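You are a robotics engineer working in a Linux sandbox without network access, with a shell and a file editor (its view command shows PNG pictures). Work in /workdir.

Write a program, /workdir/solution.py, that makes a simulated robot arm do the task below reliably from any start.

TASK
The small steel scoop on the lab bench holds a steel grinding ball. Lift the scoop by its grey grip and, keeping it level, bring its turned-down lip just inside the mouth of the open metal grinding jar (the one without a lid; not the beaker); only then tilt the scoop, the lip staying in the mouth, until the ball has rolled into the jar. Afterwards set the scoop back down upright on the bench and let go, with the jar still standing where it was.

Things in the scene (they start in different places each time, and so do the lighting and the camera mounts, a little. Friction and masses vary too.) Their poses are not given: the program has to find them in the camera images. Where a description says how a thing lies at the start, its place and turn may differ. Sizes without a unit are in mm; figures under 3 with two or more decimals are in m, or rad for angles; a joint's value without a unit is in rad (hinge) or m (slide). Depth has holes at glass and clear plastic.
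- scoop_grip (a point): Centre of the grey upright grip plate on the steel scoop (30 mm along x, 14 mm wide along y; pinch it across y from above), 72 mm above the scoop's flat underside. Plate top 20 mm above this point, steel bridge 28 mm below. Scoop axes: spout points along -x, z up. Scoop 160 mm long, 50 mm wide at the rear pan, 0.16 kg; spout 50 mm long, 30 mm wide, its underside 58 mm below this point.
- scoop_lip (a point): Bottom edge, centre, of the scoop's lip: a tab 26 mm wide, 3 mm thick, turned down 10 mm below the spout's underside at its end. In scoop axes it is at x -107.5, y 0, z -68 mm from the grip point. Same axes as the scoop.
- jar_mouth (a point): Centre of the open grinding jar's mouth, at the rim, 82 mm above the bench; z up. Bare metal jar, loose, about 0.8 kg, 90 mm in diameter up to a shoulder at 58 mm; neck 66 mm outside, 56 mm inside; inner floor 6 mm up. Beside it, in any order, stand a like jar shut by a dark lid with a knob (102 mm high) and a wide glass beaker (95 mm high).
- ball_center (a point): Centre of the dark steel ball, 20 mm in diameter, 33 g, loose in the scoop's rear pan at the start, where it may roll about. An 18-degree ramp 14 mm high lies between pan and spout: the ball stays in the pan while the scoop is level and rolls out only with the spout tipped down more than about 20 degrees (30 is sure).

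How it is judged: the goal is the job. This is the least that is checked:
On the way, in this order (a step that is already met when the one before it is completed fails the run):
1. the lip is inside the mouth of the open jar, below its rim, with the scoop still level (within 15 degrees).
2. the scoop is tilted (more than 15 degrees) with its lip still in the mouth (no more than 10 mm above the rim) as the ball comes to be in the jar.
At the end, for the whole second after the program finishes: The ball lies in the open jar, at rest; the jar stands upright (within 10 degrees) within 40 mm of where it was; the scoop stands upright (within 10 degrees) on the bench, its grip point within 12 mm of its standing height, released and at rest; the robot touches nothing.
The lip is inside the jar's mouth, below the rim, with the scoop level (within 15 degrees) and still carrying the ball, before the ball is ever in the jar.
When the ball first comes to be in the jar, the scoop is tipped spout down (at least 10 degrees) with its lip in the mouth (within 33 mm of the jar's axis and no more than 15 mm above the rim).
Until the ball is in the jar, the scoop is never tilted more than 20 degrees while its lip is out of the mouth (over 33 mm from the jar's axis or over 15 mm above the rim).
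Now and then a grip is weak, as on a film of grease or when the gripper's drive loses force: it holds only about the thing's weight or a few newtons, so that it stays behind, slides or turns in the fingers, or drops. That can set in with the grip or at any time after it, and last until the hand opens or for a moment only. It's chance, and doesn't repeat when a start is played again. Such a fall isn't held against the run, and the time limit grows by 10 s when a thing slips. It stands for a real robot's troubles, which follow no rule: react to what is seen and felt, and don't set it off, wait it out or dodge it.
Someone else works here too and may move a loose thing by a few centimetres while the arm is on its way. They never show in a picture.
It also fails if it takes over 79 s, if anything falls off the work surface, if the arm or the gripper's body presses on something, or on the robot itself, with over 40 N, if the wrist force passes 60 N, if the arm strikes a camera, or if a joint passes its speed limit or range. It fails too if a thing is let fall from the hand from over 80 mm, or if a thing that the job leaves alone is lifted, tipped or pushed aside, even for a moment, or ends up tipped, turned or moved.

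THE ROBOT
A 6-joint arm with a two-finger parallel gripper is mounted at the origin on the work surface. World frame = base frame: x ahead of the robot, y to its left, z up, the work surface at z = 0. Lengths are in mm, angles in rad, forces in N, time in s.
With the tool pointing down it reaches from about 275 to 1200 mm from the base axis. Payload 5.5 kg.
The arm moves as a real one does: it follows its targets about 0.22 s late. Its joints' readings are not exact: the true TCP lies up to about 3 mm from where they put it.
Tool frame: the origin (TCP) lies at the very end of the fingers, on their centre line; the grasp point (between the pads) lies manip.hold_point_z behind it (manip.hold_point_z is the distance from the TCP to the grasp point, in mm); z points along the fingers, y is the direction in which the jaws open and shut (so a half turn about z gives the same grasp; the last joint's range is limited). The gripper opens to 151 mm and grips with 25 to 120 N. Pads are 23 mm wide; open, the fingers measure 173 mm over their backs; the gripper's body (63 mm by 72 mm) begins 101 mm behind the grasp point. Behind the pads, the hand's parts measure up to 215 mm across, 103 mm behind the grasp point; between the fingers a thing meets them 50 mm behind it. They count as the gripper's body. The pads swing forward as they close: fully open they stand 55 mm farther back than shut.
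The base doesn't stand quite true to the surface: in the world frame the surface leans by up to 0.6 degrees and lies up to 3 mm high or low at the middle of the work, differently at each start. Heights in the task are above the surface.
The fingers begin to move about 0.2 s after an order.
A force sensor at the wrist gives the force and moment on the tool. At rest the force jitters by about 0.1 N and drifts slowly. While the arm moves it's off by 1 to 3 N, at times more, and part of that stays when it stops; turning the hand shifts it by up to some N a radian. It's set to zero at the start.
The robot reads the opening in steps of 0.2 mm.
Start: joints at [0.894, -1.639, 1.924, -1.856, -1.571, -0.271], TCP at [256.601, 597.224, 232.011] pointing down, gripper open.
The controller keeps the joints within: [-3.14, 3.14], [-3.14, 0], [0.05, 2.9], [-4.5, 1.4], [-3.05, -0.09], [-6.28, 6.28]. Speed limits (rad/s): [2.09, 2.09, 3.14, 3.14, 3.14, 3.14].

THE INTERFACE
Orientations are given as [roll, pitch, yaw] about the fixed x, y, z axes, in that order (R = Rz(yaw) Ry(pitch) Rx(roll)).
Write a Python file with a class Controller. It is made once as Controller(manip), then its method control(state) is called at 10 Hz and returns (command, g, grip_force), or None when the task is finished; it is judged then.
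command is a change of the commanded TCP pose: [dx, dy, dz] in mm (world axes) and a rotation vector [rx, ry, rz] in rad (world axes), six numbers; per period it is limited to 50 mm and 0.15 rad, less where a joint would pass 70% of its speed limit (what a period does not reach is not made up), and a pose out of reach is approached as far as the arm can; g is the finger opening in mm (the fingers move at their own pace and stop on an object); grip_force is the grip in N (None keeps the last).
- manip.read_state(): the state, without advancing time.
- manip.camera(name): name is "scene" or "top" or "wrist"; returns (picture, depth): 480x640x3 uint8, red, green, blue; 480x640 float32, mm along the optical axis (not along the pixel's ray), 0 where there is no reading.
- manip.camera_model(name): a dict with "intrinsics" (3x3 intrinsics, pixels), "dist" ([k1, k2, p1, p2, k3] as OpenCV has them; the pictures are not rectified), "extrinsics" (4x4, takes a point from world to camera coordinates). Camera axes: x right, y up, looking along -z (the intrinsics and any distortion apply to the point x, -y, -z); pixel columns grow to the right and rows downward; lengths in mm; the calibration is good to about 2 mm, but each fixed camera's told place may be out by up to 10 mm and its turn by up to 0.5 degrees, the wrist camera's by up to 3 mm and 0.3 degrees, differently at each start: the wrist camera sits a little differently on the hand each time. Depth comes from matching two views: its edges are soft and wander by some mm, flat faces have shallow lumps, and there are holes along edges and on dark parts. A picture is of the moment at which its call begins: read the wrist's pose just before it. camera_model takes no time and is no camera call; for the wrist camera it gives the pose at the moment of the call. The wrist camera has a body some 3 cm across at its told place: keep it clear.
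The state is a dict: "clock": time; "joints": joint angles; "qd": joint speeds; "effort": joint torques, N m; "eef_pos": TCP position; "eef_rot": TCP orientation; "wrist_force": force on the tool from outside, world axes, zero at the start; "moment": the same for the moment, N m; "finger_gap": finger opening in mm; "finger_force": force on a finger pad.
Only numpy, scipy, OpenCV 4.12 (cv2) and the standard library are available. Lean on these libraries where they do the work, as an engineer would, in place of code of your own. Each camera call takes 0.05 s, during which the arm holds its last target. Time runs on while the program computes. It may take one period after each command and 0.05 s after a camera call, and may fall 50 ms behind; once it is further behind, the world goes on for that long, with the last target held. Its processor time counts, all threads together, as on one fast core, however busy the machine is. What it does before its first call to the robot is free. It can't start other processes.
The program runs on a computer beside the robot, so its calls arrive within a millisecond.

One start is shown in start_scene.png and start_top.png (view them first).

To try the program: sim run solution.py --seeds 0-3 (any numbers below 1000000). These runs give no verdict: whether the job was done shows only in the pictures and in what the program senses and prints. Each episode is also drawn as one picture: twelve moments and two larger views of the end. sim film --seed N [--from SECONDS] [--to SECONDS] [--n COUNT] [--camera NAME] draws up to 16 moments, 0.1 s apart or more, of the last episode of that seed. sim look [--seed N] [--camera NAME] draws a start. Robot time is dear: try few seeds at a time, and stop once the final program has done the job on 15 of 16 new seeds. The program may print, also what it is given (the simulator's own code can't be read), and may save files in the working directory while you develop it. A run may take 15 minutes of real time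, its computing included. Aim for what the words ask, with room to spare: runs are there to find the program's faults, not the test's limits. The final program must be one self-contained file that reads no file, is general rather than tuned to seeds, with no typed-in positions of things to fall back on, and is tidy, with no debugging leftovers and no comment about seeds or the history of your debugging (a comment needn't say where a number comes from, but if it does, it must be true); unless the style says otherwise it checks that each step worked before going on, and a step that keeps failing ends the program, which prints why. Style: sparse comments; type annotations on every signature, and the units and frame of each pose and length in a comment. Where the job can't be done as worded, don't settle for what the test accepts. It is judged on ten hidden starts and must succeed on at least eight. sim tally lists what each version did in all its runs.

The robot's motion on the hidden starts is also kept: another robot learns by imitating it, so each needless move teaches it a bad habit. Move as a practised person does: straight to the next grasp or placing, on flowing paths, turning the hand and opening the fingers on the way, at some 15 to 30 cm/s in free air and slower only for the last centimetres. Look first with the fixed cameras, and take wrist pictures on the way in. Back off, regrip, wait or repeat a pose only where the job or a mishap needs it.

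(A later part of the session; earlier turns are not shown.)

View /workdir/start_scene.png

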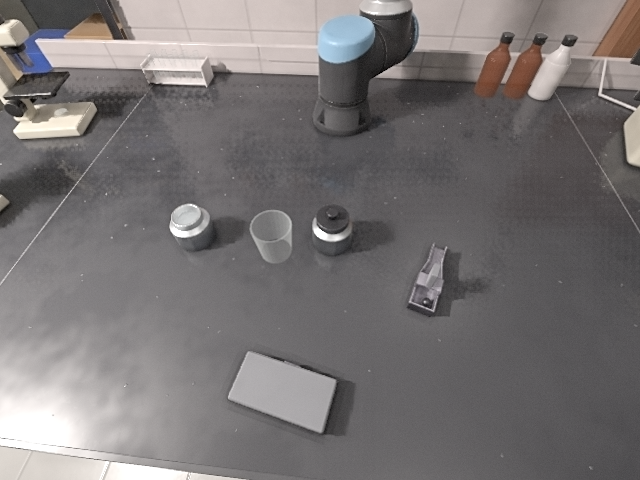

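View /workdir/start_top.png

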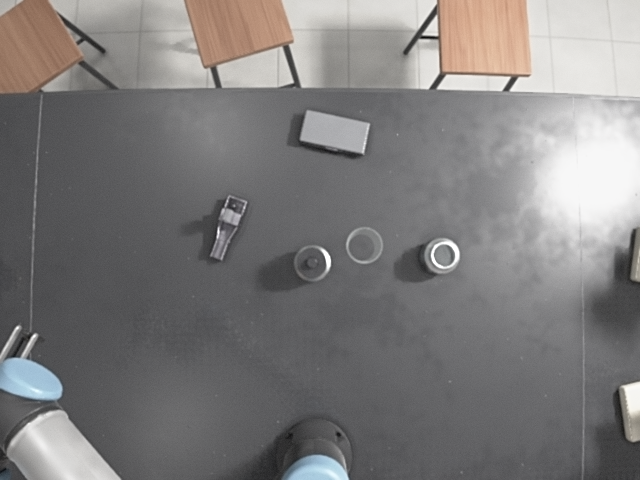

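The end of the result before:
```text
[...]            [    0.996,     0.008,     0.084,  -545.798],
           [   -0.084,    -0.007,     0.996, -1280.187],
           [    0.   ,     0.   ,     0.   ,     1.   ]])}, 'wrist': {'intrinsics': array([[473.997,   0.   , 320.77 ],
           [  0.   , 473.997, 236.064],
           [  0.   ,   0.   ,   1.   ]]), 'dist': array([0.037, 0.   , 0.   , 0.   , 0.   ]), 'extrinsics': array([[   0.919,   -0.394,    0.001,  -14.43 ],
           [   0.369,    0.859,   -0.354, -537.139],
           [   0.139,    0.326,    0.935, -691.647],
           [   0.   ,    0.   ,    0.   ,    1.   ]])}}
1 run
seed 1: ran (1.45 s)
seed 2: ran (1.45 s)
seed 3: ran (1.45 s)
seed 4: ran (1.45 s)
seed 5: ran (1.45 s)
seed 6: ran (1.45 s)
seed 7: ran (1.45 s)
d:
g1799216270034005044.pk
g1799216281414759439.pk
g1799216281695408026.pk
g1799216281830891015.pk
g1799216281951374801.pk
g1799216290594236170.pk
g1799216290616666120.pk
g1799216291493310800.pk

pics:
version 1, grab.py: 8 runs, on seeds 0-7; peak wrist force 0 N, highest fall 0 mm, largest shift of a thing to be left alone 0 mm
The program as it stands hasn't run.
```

```bash
cd /workdir; cat > v.py <<'E'
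import pickle,glob,numpy as np,cv2
np.set_printoptions(precision=3,suppress=True)
D=[pickle.load(open(f,'rb')) for f in sorted(glob.glob('d/g*.pk'))]
def cloud(m,dep):
    K=m['intrinsics'];u,v=np.meshgrid(np.arange(640.),np.arange(480.))
    n=cv2.undistortPoints(np.stack([u,v],-1).reshape(-1,1,2),K,np.array(m['dist'])).reshape(480,640,2)
    P=np.stack([n[...,0]*dep,-n[...,1]*dep,-dep],-1);T=np.linalg.inv(m['extrinsics'])
    return P@T[:3,:3].T+T[:3,3]
if __name__=='__main__':
  for c in('top','scene'):
    cv2.imwrite(f'{c}_all.png',np.vstack([np.hstack([d[c][1][...,::-1] for d in D[i:i+3]]+[np.zeros((480,640,3),np.uint8)]*(3-len(D[i:i+3]))) for i in(0,3,6)]))
  d=D[0];o=[]
  for c in('top','scene','wrist'):
    P=cloud(d[c][0],d[c][2]);h=cv2.applyColorMap(np.clip((P[...,2]+20)*255/140,0,255).astype(np.uint8),cv2.COLORMAP_TURBO);h[d[c][2]==0]=0
    o.append(np.vstack([d[c][1][...,::-1],h]))
    print(c,np.linalg.inv(d[c][0]['extrinsics']))
  cv2.imwrite('o.png',np.hstack(o))
  for d in D: print(d['st']['eef_pos'],d['st']['eef_rot'])
E
python3 v.py
```

View /workdir/o.png

View /workdir/top_all.png

```text
top [[   0.008    0.996   -0.084  436.557]
 [  -1.       0.008   -0.007  -26.676]
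 [  -0.006    0.084    0.996 1321.346]
 [   0.       0.       0.       1.   ]]
scene [[ -0.119  -0.777   0.618 959.681]
 [  0.993  -0.102   0.062  19.615]
 [  0.015   0.621   0.783 621.772]
 [  0.      0.      0.      1.   ]]
wrist [[  0.919   0.369   0.139 307.482]
 [ -0.394   0.859   0.326 681.332]
 [  0.001  -0.354   0.935 456.447]
 [  0.      0.      0.      1.   ]]
[256.6   597.215 232.004] [3.142 0.    1.165]
[256.593 597.222 232.003] [3.142 0.    1.165]
[256.595 597.229 232.01 ] [-3.142 -0.     1.165]
[256.595 597.222 232.004] [-3.142  0.     1.165]
[256.601 597.226 232.008] [ 3.142 -0.     1.165]
[256.599 597.229 232.014] [ 3.142 -0.     1.165]
[256.609 597.219 232.014] [ 3.142 -0.     1.165]
[256.607 597.229 232.01 ] [ 3.142 -0.     1.165]
```

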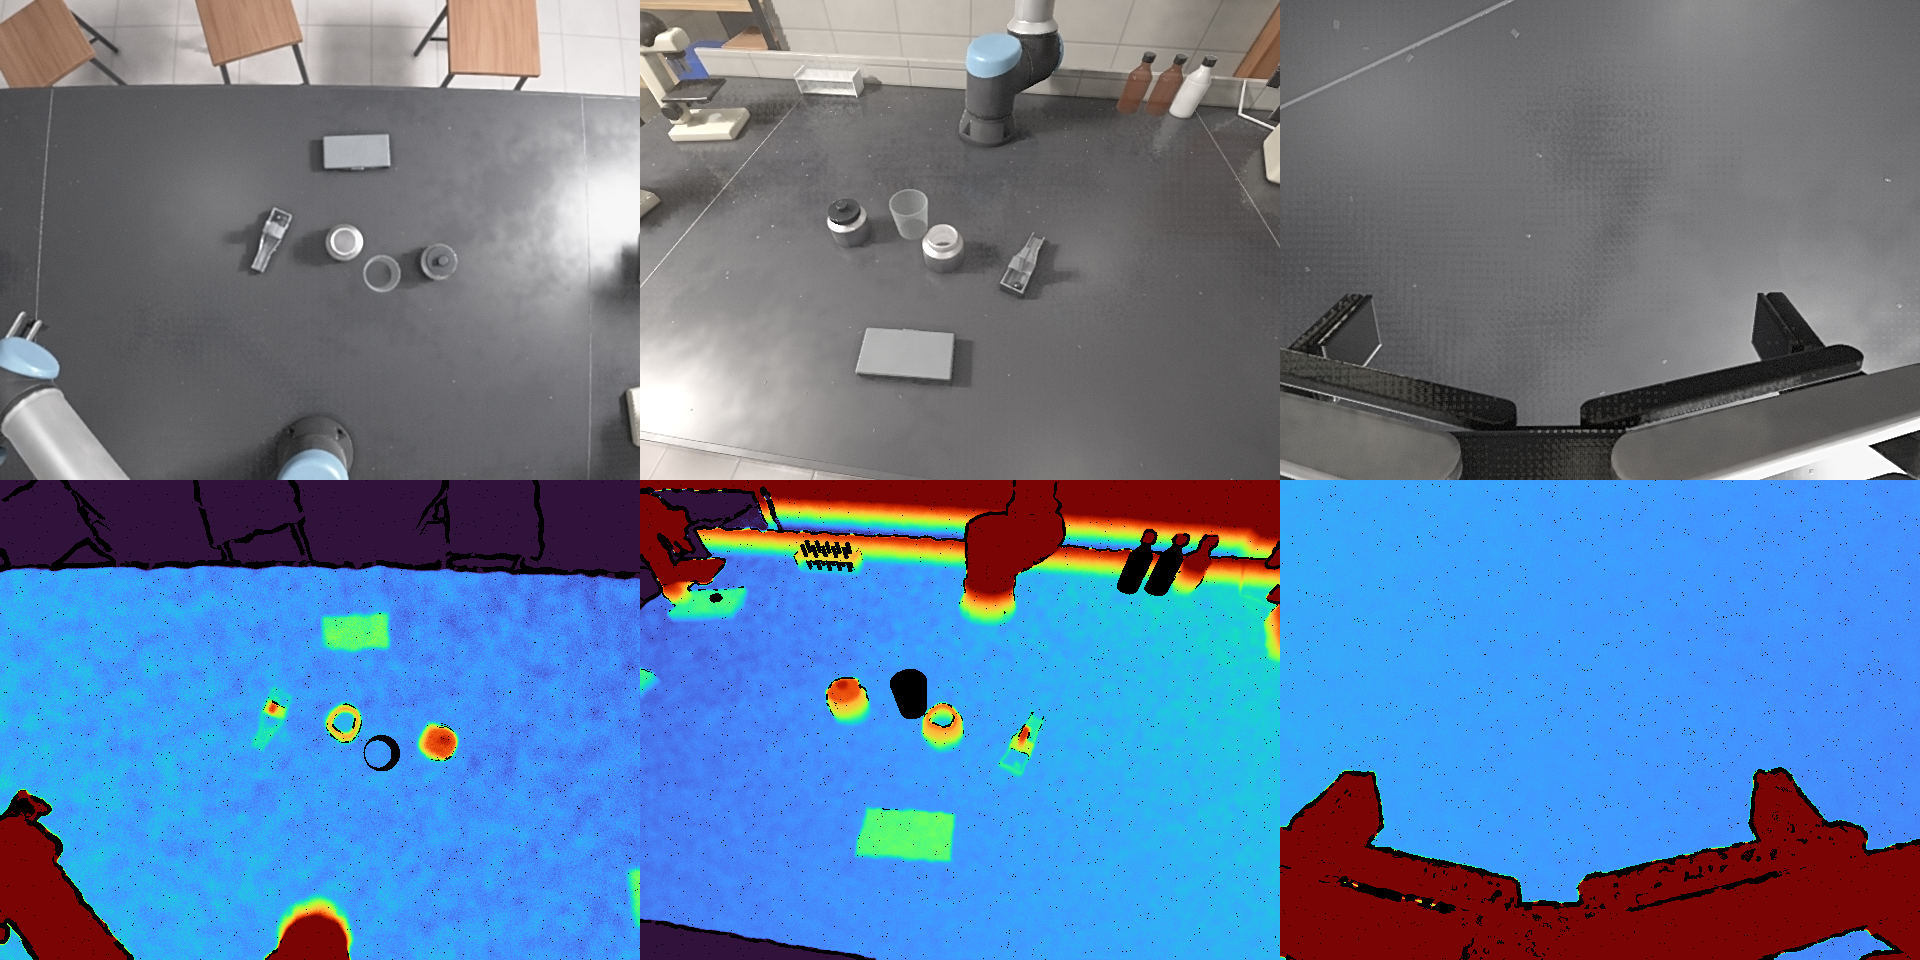

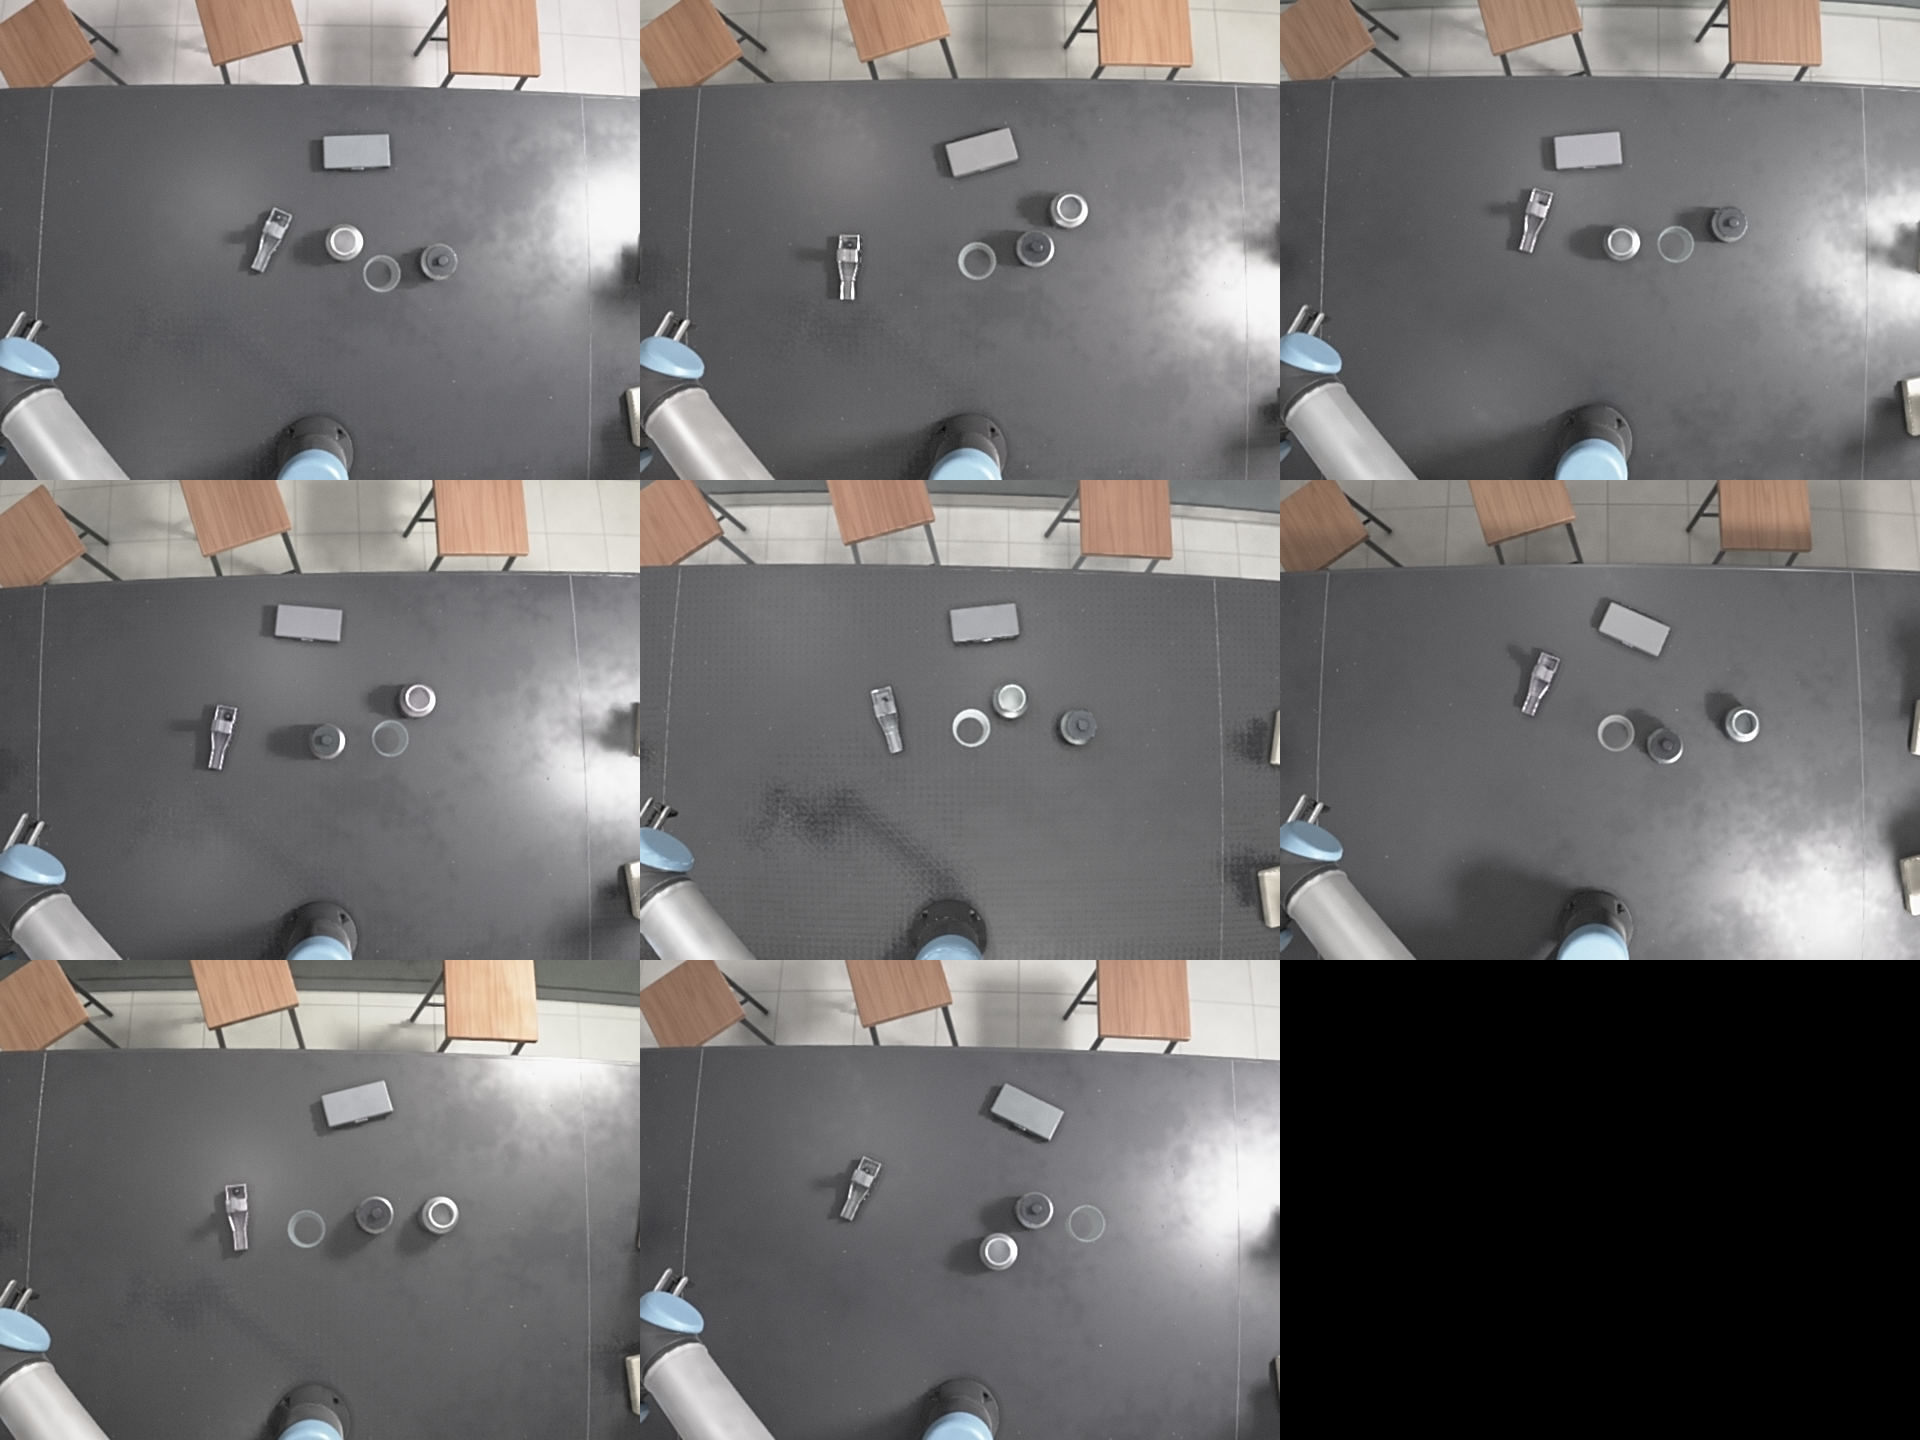

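```bash
cd /workdir; cat > v2.py <<'E'
from v import *
rows=[]
for d in D[:6]:
  o=[]
  for c in('top','scene'):
    P=cloud(d[c][0],d[c][2]);ok=(d[c][2]>0)&(P[...,0]>250)&(P[...,0]<900)&(abs(P[...,1])<450)
    p=P[ok];q=p[abs(p[:,2])<25]
    for t in(25,8,5):
        w=np.linalg.lstsq(np.c_[q[:,:2],np.ones(len(q))],q[:,2],rcond=None)[0];h=p[:,2]-p[:,:2]@w[:2]-w[2];q=p[abs(h)<t]
    print(c,w,h[abs(h)<8].std())
    H=np.full((260,360),-20.);np.maximum.at(H,(((900-p[:,0])/2.5).astype(int),((450-p[:,1])/2.5).astype(int)),h)
    o.append(cv2.applyColorMap(np.clip((H+20)*255/130,0,255).astype(np.uint8),cv2.COLORMAP_TURBO))
  rows.append(np.hstack(o))
cv2.imwrite('o.png',cv2.resize(np.vstack([np.hstack(rows[i:i+2]) for i in(0,2,4)]),None,fx=1.35,fy=1.35,interpolation=0))
d=D[0];P=cloud(d['top'][0],d['top'][2]);print(P[228,274],P[268,258],P[242,344])
E
python3 v2.py
```

View /workdir/o.png

```text
top [-0.004  0.006  9.892] 3.1738933354277803
scene [-0.005  0.011 12.178] 1.4938396799675702
top [0.002 0.009 4.498] 3.101554382566513
scene [-0.001  0.013 -3.877] 1.4884143197388109
top [ 0.006 -0.003 -4.149] 3.22411228735119
scene [ 0.01  -0.    -9.024] 1.5064499471032933
top [-0.008  0.    -4.449] 3.2248175300624795
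scene [-0.013 -0.003 18.2  ] 1.51350365710457
top [-0.01   0.007  1.808] 3.126830111918895
scene [-0.007  0.003 -2.837] 1.5215089849608643
top [0.    0.008 1.78 ] 3.183933652144036
scene [-0.004  0.004  3.6  ] 1.5098738994181848
[565.566 105.6    96.312] [470.604 153.861  15.367] [539.247 -66.361  15.573]
```

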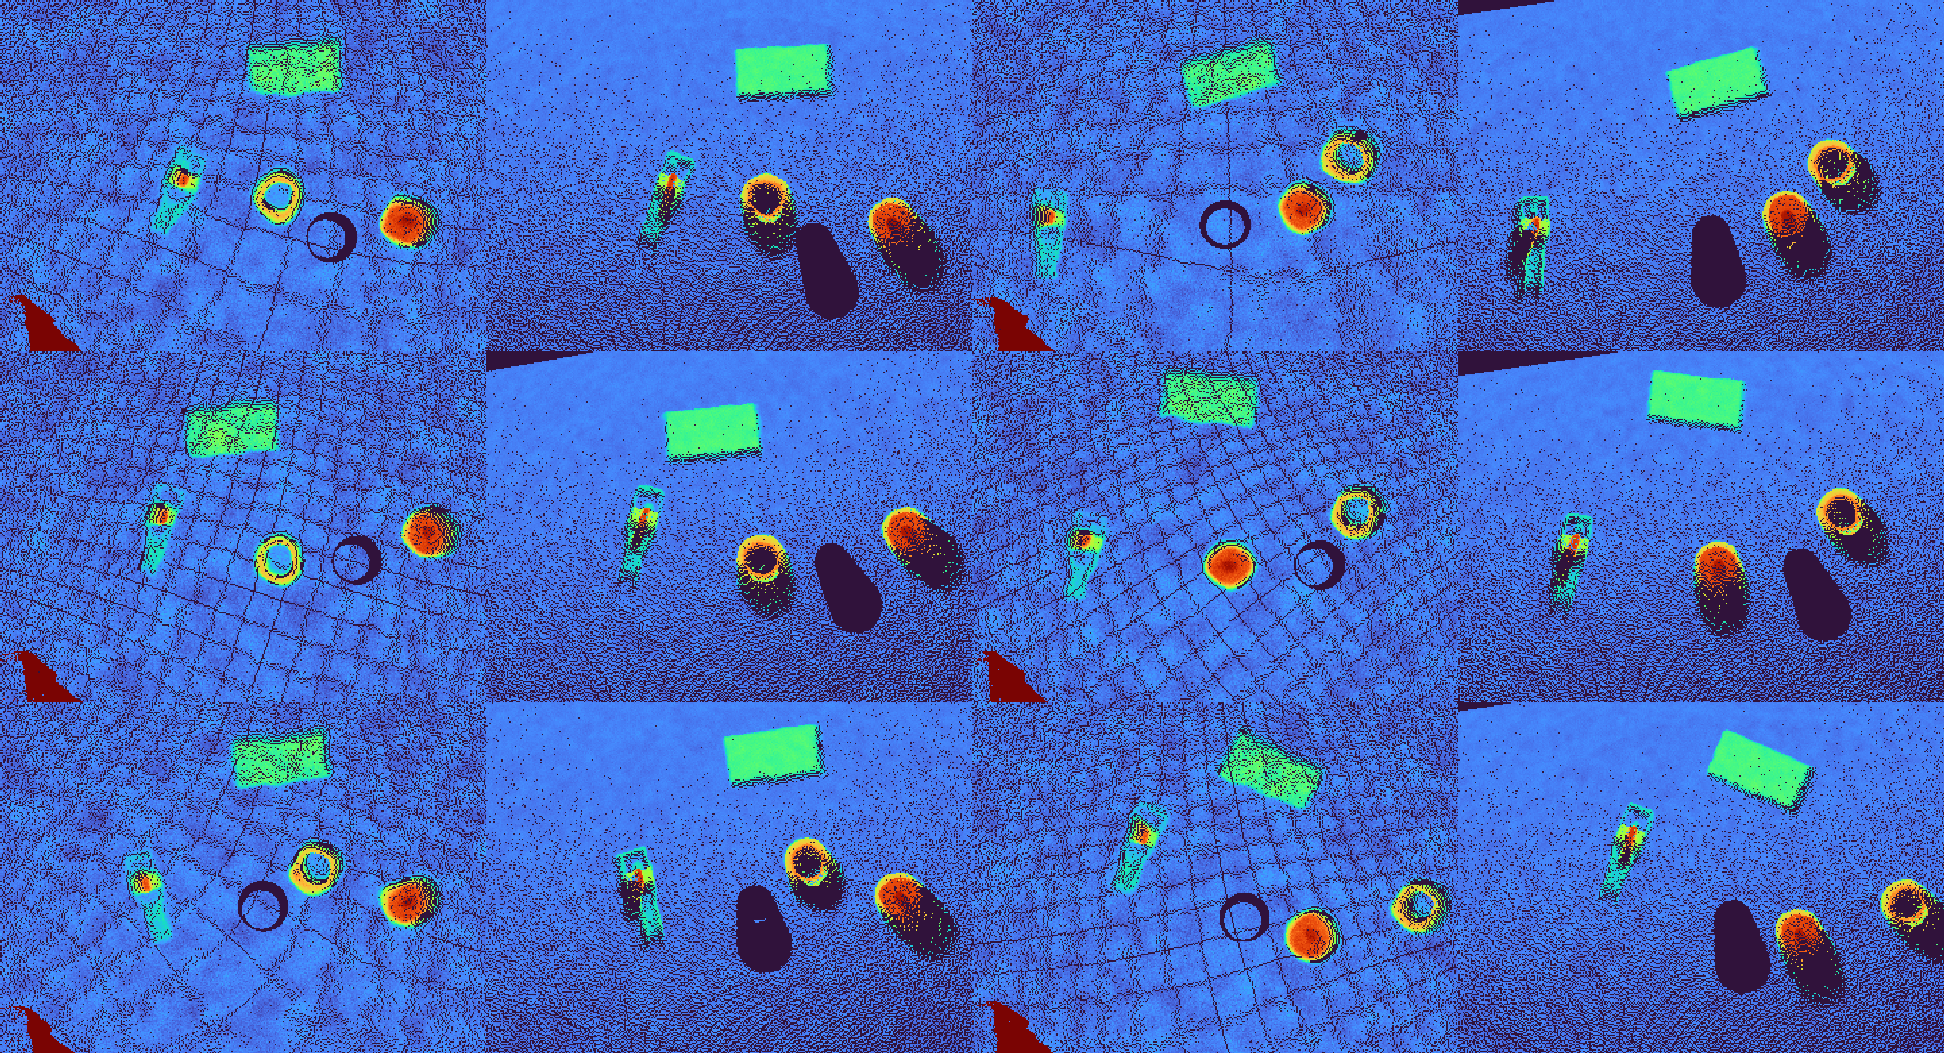

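```bash
cd /workdir; cat > ex.py <<'E'
import numpy as np, pickle, time
from scipy.spatial.transform import Rotation as R
class Controller:
    def __init__(s, m):
        s.m=m; s.g=s.run(); s.log=[]; s.pics=[]
    def control(s, st):
        s.st=st
        c=next(s.g,None)
        s.log.append((st,c))
        if c is None: pickle.dump((s.log,s.pics),open('d/ex.pk','wb'))
        return c
    def snap(s):
        st=s.m.read_state(); s.pics.append((st,s.m.camera_model('wrist'))+tuple(s.m.camera('wrist')))
    def mv(s,p,yaw,n,g,cam=False):
        r=R.from_euler('xyz',[np.pi,0,yaw]);dp=np.array(p)-s.p;dr=(r*s.r.inv()).as_rotvec()
        for i in range(n):
            if cam: s.snap()
            yield (np.r_[dp,dr]/n,g,40)
        s.p=np.array(p,float);s.r=r
        for i in range(6): yield (np.zeros(6),g,40)
        s.snap()
    def run(s):
        s.p=s.st['eef_pos'];s.r=R.from_euler('xyz',s.st['eef_rot'])
        y=np.pi-0.36
        yield from s.mv([563,108,200],y,22,60)
        yield from s.mv([563,108,110],y,6,60,True)
        yield from s.mv([563,108,110],y,2,14)
        yield from s.mv([563,108,130],y-1.5,14,150)
        yield from s.mv([563,108,130],y-3,14,150)
        yield from s.mv([660,-66,170],np.pi-.3,28,14)
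E
sim run ex.py --seeds 0; cat > v3.py <<'E'
from v import *
log,pics=pickle.load(open('d/ex.pk','rb'))
p=log[0][0]['eef_pos'].copy()
for st,c in log[:50]:
    print('%.2f'%st['clock'],st['eef_pos'],p,st['finger_gap'],st['wrist_force']);p=p+c[0][:3]
o=[]
for i in(0,7,8,9,10,11):
    st,m,im,dep=pics[i];P=cloud(m,dep);h=cv2.applyColorMap(np.clip((P[...,2]+20)*255/140,0,255).astype(np.uint8),cv2.COLORMAP_TURBO);h[dep==0]=0
    o.append(np.vstack([im[...,::-1],h]))
cv2.imwrite('o.png',np.vstack([np.hstack(o[:3]),np.hstack(o[3:])]))
E
python3 v3.py
```

View /workdir/o.png

```text
seed 0: ran (14.1 s)
  peaks (forces smoothed over 0.04 s; joint_speed as a share of its limit): {'wrist_N': 1.91, 'joint_speed': 0.39}
seed 0 drawn, picture: /workdir/pics/film_9_0.png
1 run
0.00 [256.6   597.215 232.004] [256.6   597.215 232.004] 150.72 [0. 0. 0.]
0.10 [257.164 596.416 231.978] [270.528 574.978 230.549] 150.72 [-1.296  1.683  0.193]
0.20 [262.385 588.344 231.472] [284.455 552.741 229.094] 150.72 [-1.536  2.329  0.227]
0.30 [272.247 573.071 230.515] [298.382 530.504 227.64 ] 140.736 [-0.92   1.116  0.6  ]
0.40 [284.543 553.968 229.357] [312.309 508.267 226.185] 126.91199999999999 [-1.294  0.498  0.647]
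0.50 [297.842 533.086 228.041] [326.237 486.03  224.73 ] 109.632 [-0.386  0.367  0.416]
0.60 [311.546 511.424 226.638] [340.164 463.793 223.276] 89.664 [-1.129  0.097 -0.161]
0.70 [325.382 489.454 225.192] [354.091 441.556 221.821] 72.57600000000001 [-1.156  0.1   -0.15 ]
0.80 [339.267 467.332 223.7  ] [368.018 419.319 220.366] 60.096000000000004 [-0.938  0.35  -0.716]
0.90 [353.173 445.176 222.244] [381.946 397.082 218.911] 59.903999999999996 [-1.032 -0.523 -0.301]
1.00 [367.136 423.009 220.808] [395.873 374.845 217.457] 59.903999999999996 [-0.3    0.302 -0.709]
1.10 [381.    400.805 219.284] [409.8   352.608 216.002] 59.903999999999996 [-0.423  0.048 -0.317]
1.20 [394.894 378.623 217.788] [423.727 330.37  214.547] 59.903999999999996 [ 0.267  0.916 -0.402]
1.30 [408.8   356.434 216.313] [437.655 308.133 213.092] 59.903999999999996 [-1.734 -0.121 -0.286]
1.40 [422.705 334.248 214.831] [451.582 285.896 211.638] 59.903999999999996 [-0.637  1.272 -0.473]
1.50 [436.605 312.064 213.379] [465.509 263.659 210.183] 59.903999999999996 [-0.326  0.881 -0.056]
1.60 [450.511 289.88  211.904] [479.436 241.422 208.728] 59.903999999999996 [-0.634  0.771  0.372]
1.70 [464.405 267.705 210.441] [493.364 219.185 207.274] 59.903999999999996 [-0.727  0.017 -0.113]
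1.80 [478.304 245.508 208.995] [507.291 196.948 205.819] 59.903999999999996 [-1.459  0.381 -0.351]
1.90 [492.221 223.314 207.494] [521.218 174.711 204.364] 59.903999999999996 [-0.305 -0.472 -0.057]
2.00 [506.115 201.11  206.094] [535.145 152.474 202.909] 59.903999999999996 [-0.697 -0.385  0.172]
2.10 [520.022 178.91  204.678] [549.073 130.237 201.455] 59.903999999999996 [-1.074 -0.196  0.757]
2.20 [533.907 156.69  203.24 ] [563. 108. 200.] 59.903999999999996 [-1.94  -0.704  0.125]
2.30 [547.268 135.2   201.847] [563. 108. 200.] 59.903999999999996 [ 0.259 -1.072  0.615]
2.40 [555.835 120.749 200.872] [563. 108. 200.] 59.903999999999996 [ 0.007 -1.853 -0.61 ]
2.50 [559.89  113.567 200.341] [563. 108. 200.] 59.903999999999996 [-0.671 -1.192 -0.327]
2.60 [561.694 110.357 200.135] [563. 108. 200.] 59.903999999999996 [-0.768 -0.929 -0.116]
2.70 [562.454 108.989 200.052] [563. 108. 200.] 59.903999999999996 [-0.813 -0.366 -0.297]
2.80 [562.777 108.416 200.028] [563. 108. 200.] 59.903999999999996 [-0.699 -0.476 -0.264]
3.00 [563.081 108.065 199.565] [563. 108. 185.] 59.903999999999996 [-0.988 -0.858  1.159]
3.15 [563.197 108.019 191.367] [563. 108. 170.] 59.903999999999996 [-0.716 -0.473  0.377]
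3.30 [563.159 107.989 178.33 ] [563. 108. 155.] 59.903999999999996 [-0.809 -0.741  0.109]
3.45 [563.152 107.996 163.859] [563. 108. 140.] 59.903999999999996 [-1.125 -0.454  0.808]
3.60 [563.162 107.999 149.011] [563. 108. 125.] 59.903999999999996 [-1.286 -0.413 -0.377]
3.75 [563.163 107.995 134.05 ] [563. 108. 110.] 59.903999999999996 [-0.935 -0.432  0.034]
3.85 [563.209 107.985 123.841] [563. 108. 110.] 59.903999999999996 [-0.388 -0.626 -0.442]
3.95 [562.914 108.008 116.359] [563. 108. 110.] 59.903999999999996 [-0.901 -0.238 -0.906]
4.05 [562.885 108.011 112.715] [563. 108. 110.] 59.903999999999996 [-0.779 -0.424 -0.333]
4.15 [562.943 108.004 111.15 ] [563. 108. 110.] 59.903999999999996 [-0.811 -0.504 -0.161]
4.25 [562.965 108.008 110.481] [563. 108. 110.] 59.903999999999996 [-0.674 -0.511  0.028]
4.35 [562.99  108.007 110.203] [563. 108. 110.] 59.903999999999996 [-0.753 -0.563 -0.13 ]
4.50 [562.992 108.009 110.05 ] [563. 108. 110.] 59.903999999999996 [-0.698 -0.46  -0.056]
4.60 [563.002 108.011 110.027] [563. 108. 110.] 59.903999999999996 [-0.733 -0.425 -0.09 ]
4.70 [563.009 108.009 110.031] [563. 108. 110.] 45.696 [-0.841 -0.386 -0.117]
4.80 [562.999 108.001 110.005] [563. 108. 110.] 29.76 [-0.741 -0.418 -0.136]
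4.90 [562.993 108.008 110.007] [563. 108. 110.] 14.784 [-0.776 -0.412 -0.125]
5.00 [562.999 108.007 110.004] [563. 108. 110.] 14.016 [-0.848 -0.414  0.033]
5.10 [563.008 108.01  110.02 ] [563. 108. 110.] 14.016 [-0.792 -0.517 -0.141]
5.20 [563.001 108.014 110.007] [563. 108. 110.] 14.016 [-0.882 -0.464 -0.159]
5.35 [562.991 108.012 110.057] [563.    108.    111.429] 14.016 [-0.763 -0.386  0.176]
```

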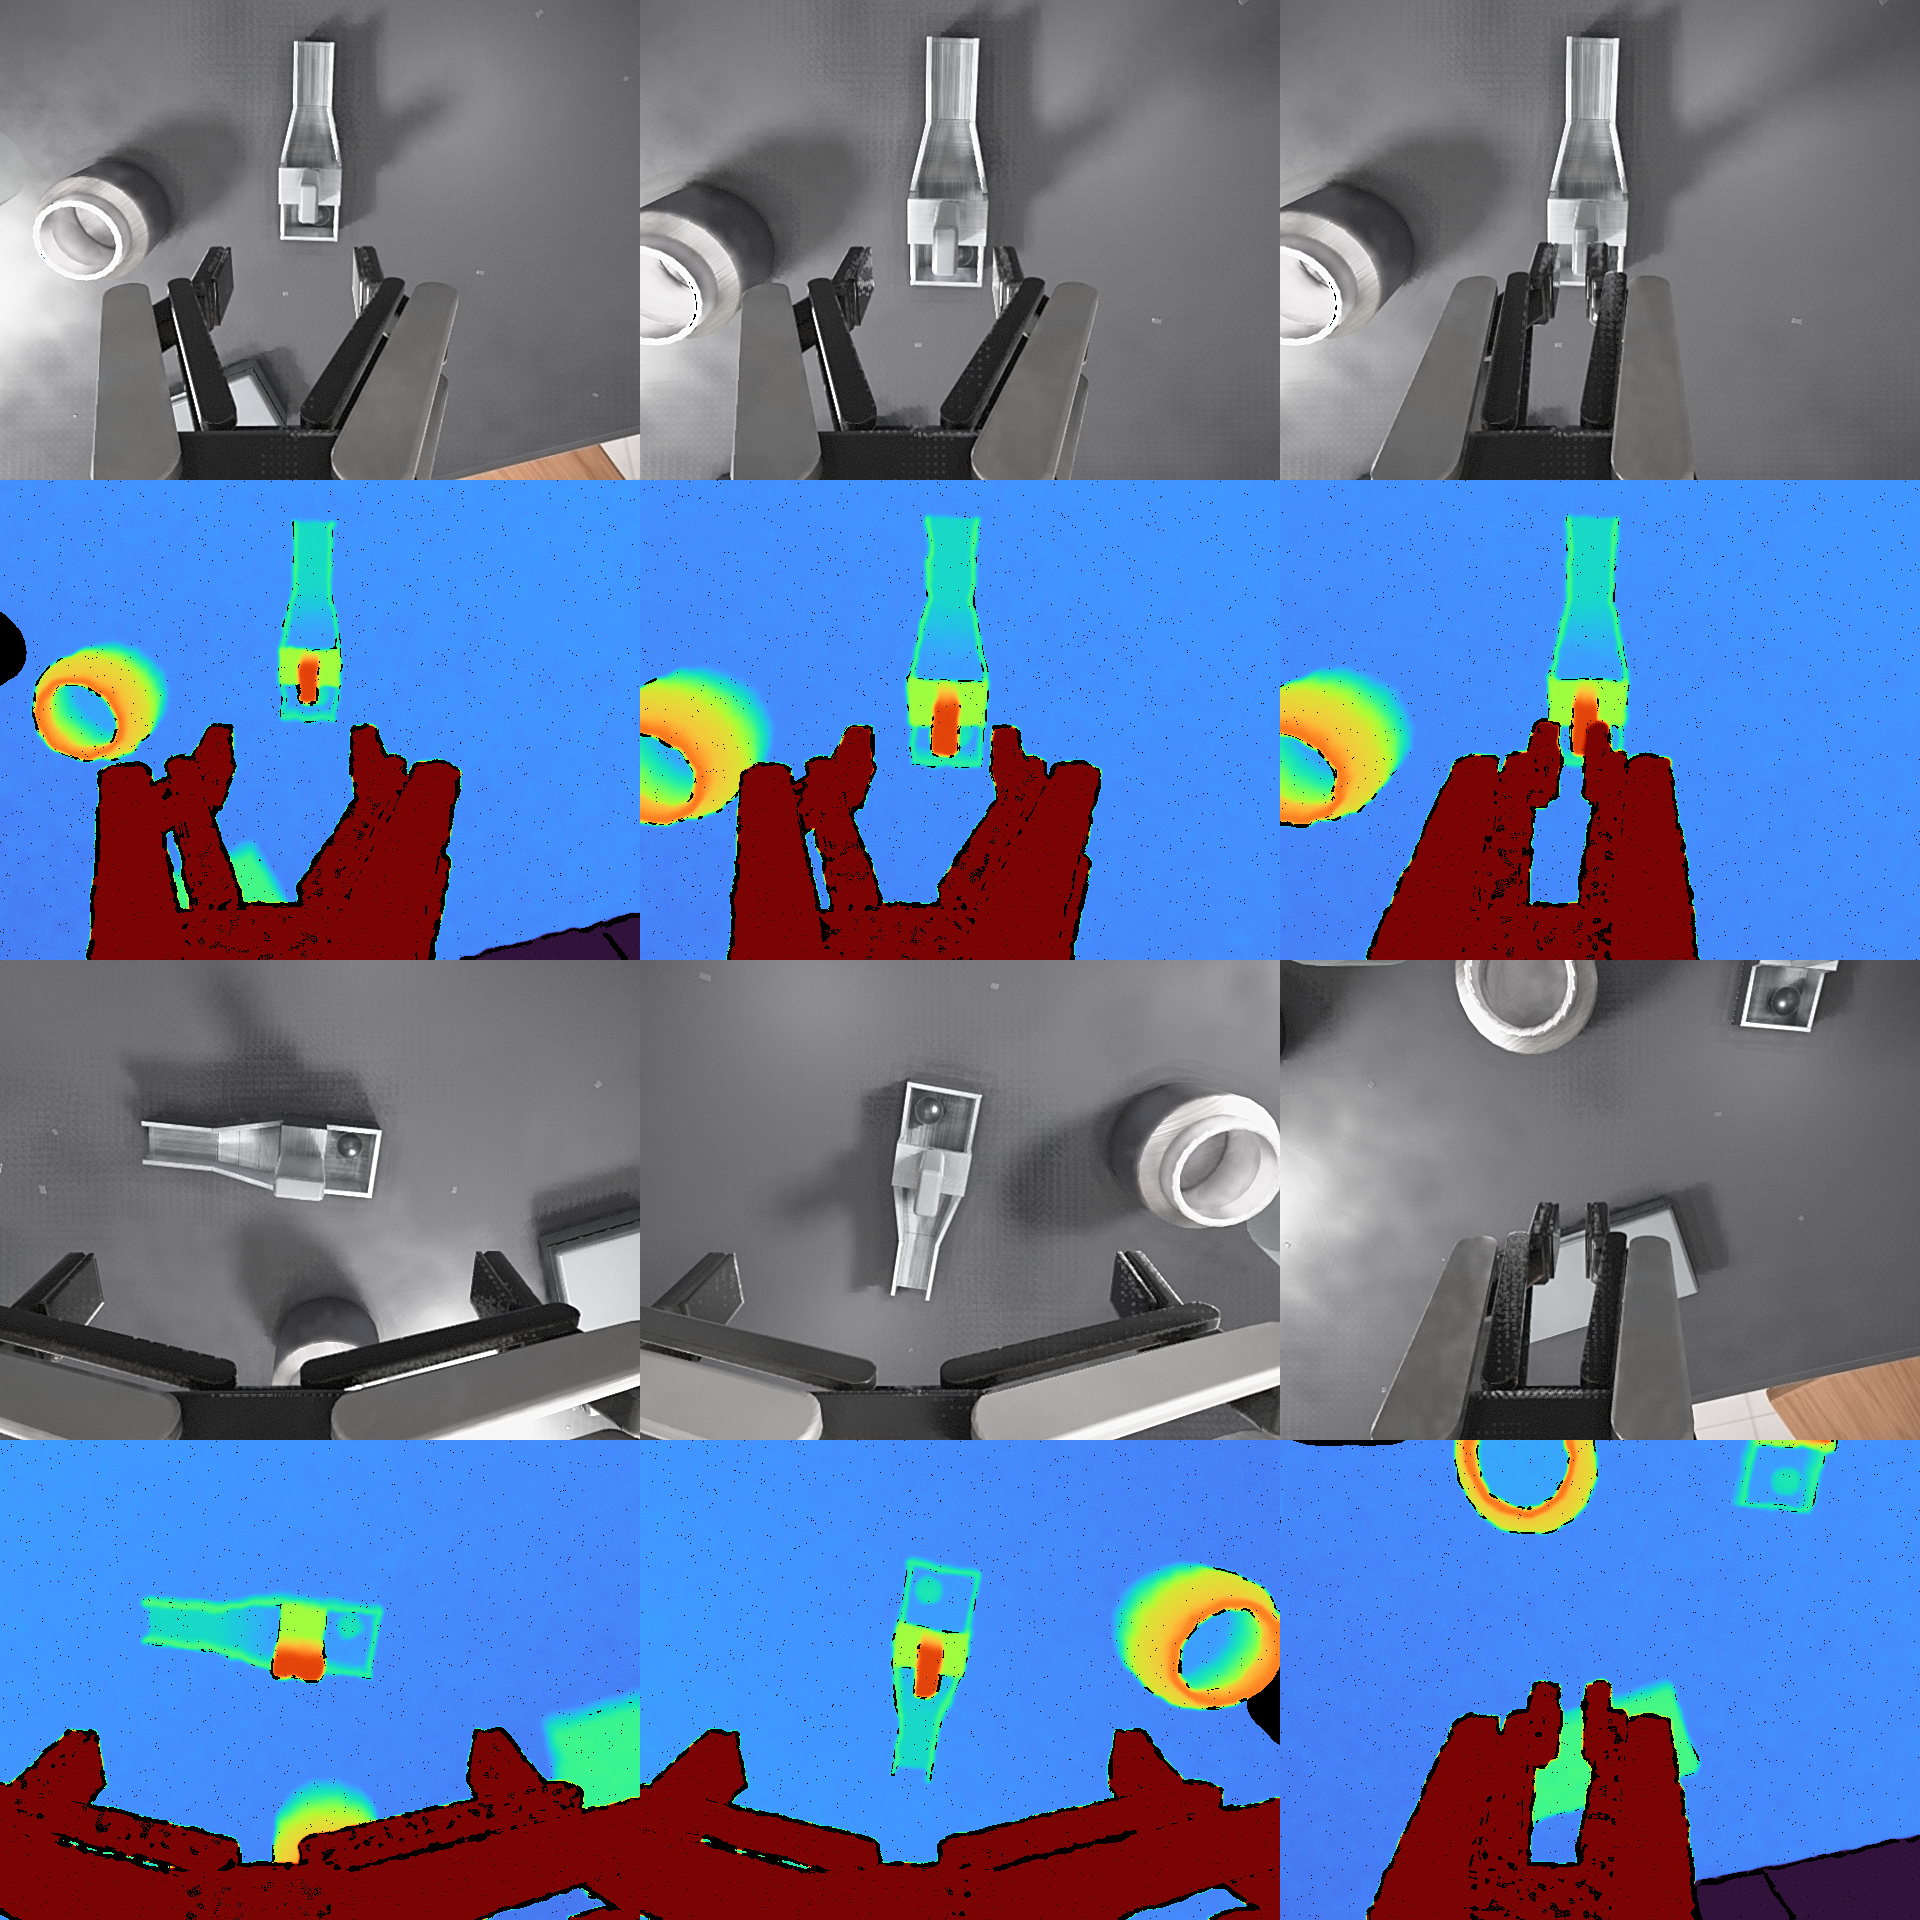

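```bash
cd /workdir; cat > v4.py <<'E'
from v import *
from scipy.spatial.transform import Rotation as R
log,pics=pickle.load(open('d/ex.pk','rb'))
o=[]
for i in(7,9,10):
    st,m,im,dep=pics[i];P=cloud(m,dep);ok=(dep>0)&(P[...,2]<100);p=P[ok];col=im[ok]
    q=p[abs(p[:,2])<25]
    for t in(8,3,2):
        w=np.linalg.lstsq(np.c_[q[:,:2],np.ones(len(q))],q[:,2],rcond=None)[0];h=p[:,2]-p[:,:2]@w[:2]-w[2];q=p[abs(h)<t]
    print(w,w@[563,108,1],h[abs(h)<3].std())
    p[:,2]=h
    n=np.linalg.norm(p[:,:2]-[563,108],axis=1)
    top=p[(n<40)&(h>88)&(h<96)];c=top.mean(0);print('top',c)
    b=p[(n<125)&(h>10)&(p[:,1]>50)];v=np.linalg.svd(b[:,:2]-b[:,:2].mean(0),full_matrices=False)[2][0];v*=np.sign(v[0]);print(np.arctan2(v[1],v[0]))
    l=np.c_[(p[:,:2]-c[:2])@v,(p[:,:2]-c[:2])@[-v[1],v[0]],h]
    k=(abs(l[:,1])<35)&(l[:,0]>-120)&(l[:,0]<70);l=l[k];col=col[k]
    A=np.zeros((5*70,950,3),np.uint8);B=np.zeros((5*105,950,3),np.uint8)
    for j in np.argsort(l[:,2]):
        x,y,z=l[j];cv2.circle(A,(int((x+120)*5),int((35-y)*5)),2,col[j].tolist(),-1)
        cv2.circle(B,(int((x+120)*5),int((100-z)*5)),1,(0,255,0) if abs(y)<5 else (90,90,255),-1)
    for x in range(0,950,50): A[:,x]=B[:,x]=(150,100,0)
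    for z in range(0,525,50): B[z]=(150,100,0)
    for z in range(25,350,50): A[z]=(150,100,0)
    o.append(np.vstack([A,B]))
st,m,im,dep=pics[0];P=cloud(m,dep);p=P[(dep>0)];p=p[np.linalg.norm(p[:,:2]-[539,-66],axis=1)<65];p[:,2]-=p[:,:2]@w[:2]+w[2]
t=p[(p[:,2]>78)&(p[:,2]<90)];s=np.linalg.lstsq(np.c_[2*t[:,:2],np.ones(len(t))],(t[:,:2]**2).sum(1),rcond=None)[0];print(s[:2],np.sqrt(s[2]+s[:2]@s[:2]))
B=np.zeros_like(o[0])
for r,z in zip(np.linalg.norm(p[:,:2]-s[:2],axis=1),p[:,2]): cv2.circle(B,(int(r*8),int((100-z)*8)),1,(255,255,255),-1)
B[::80]=B[:,::80][0,0]=(150,100,0);B[:,::80]=(150,100,0)
cv2.imwrite('o.png',np.vstack([np.hstack(o[:2]),np.hstack([o[2],B])]))
E
python3 v4.py
```

View /workdir/o.png

```text
[-0.005  0.006  7.61 ] 5.469329221305725 0.7891096389217961
top [565.404 112.4    91.504]
-0.3554931296946405
[-0.007  0.01   8.28 ] 5.555091053727007 0.8135310231173043
top [565.491 113.59   91.171]
-0.3285782644948085
[-0.002  0.013  5.489] 5.532053645914834 0.8228827791397777
top [566.951 112.563  91.189]
-0.3676751946216452
[534.489 -61.649] 30.468383706230153
```

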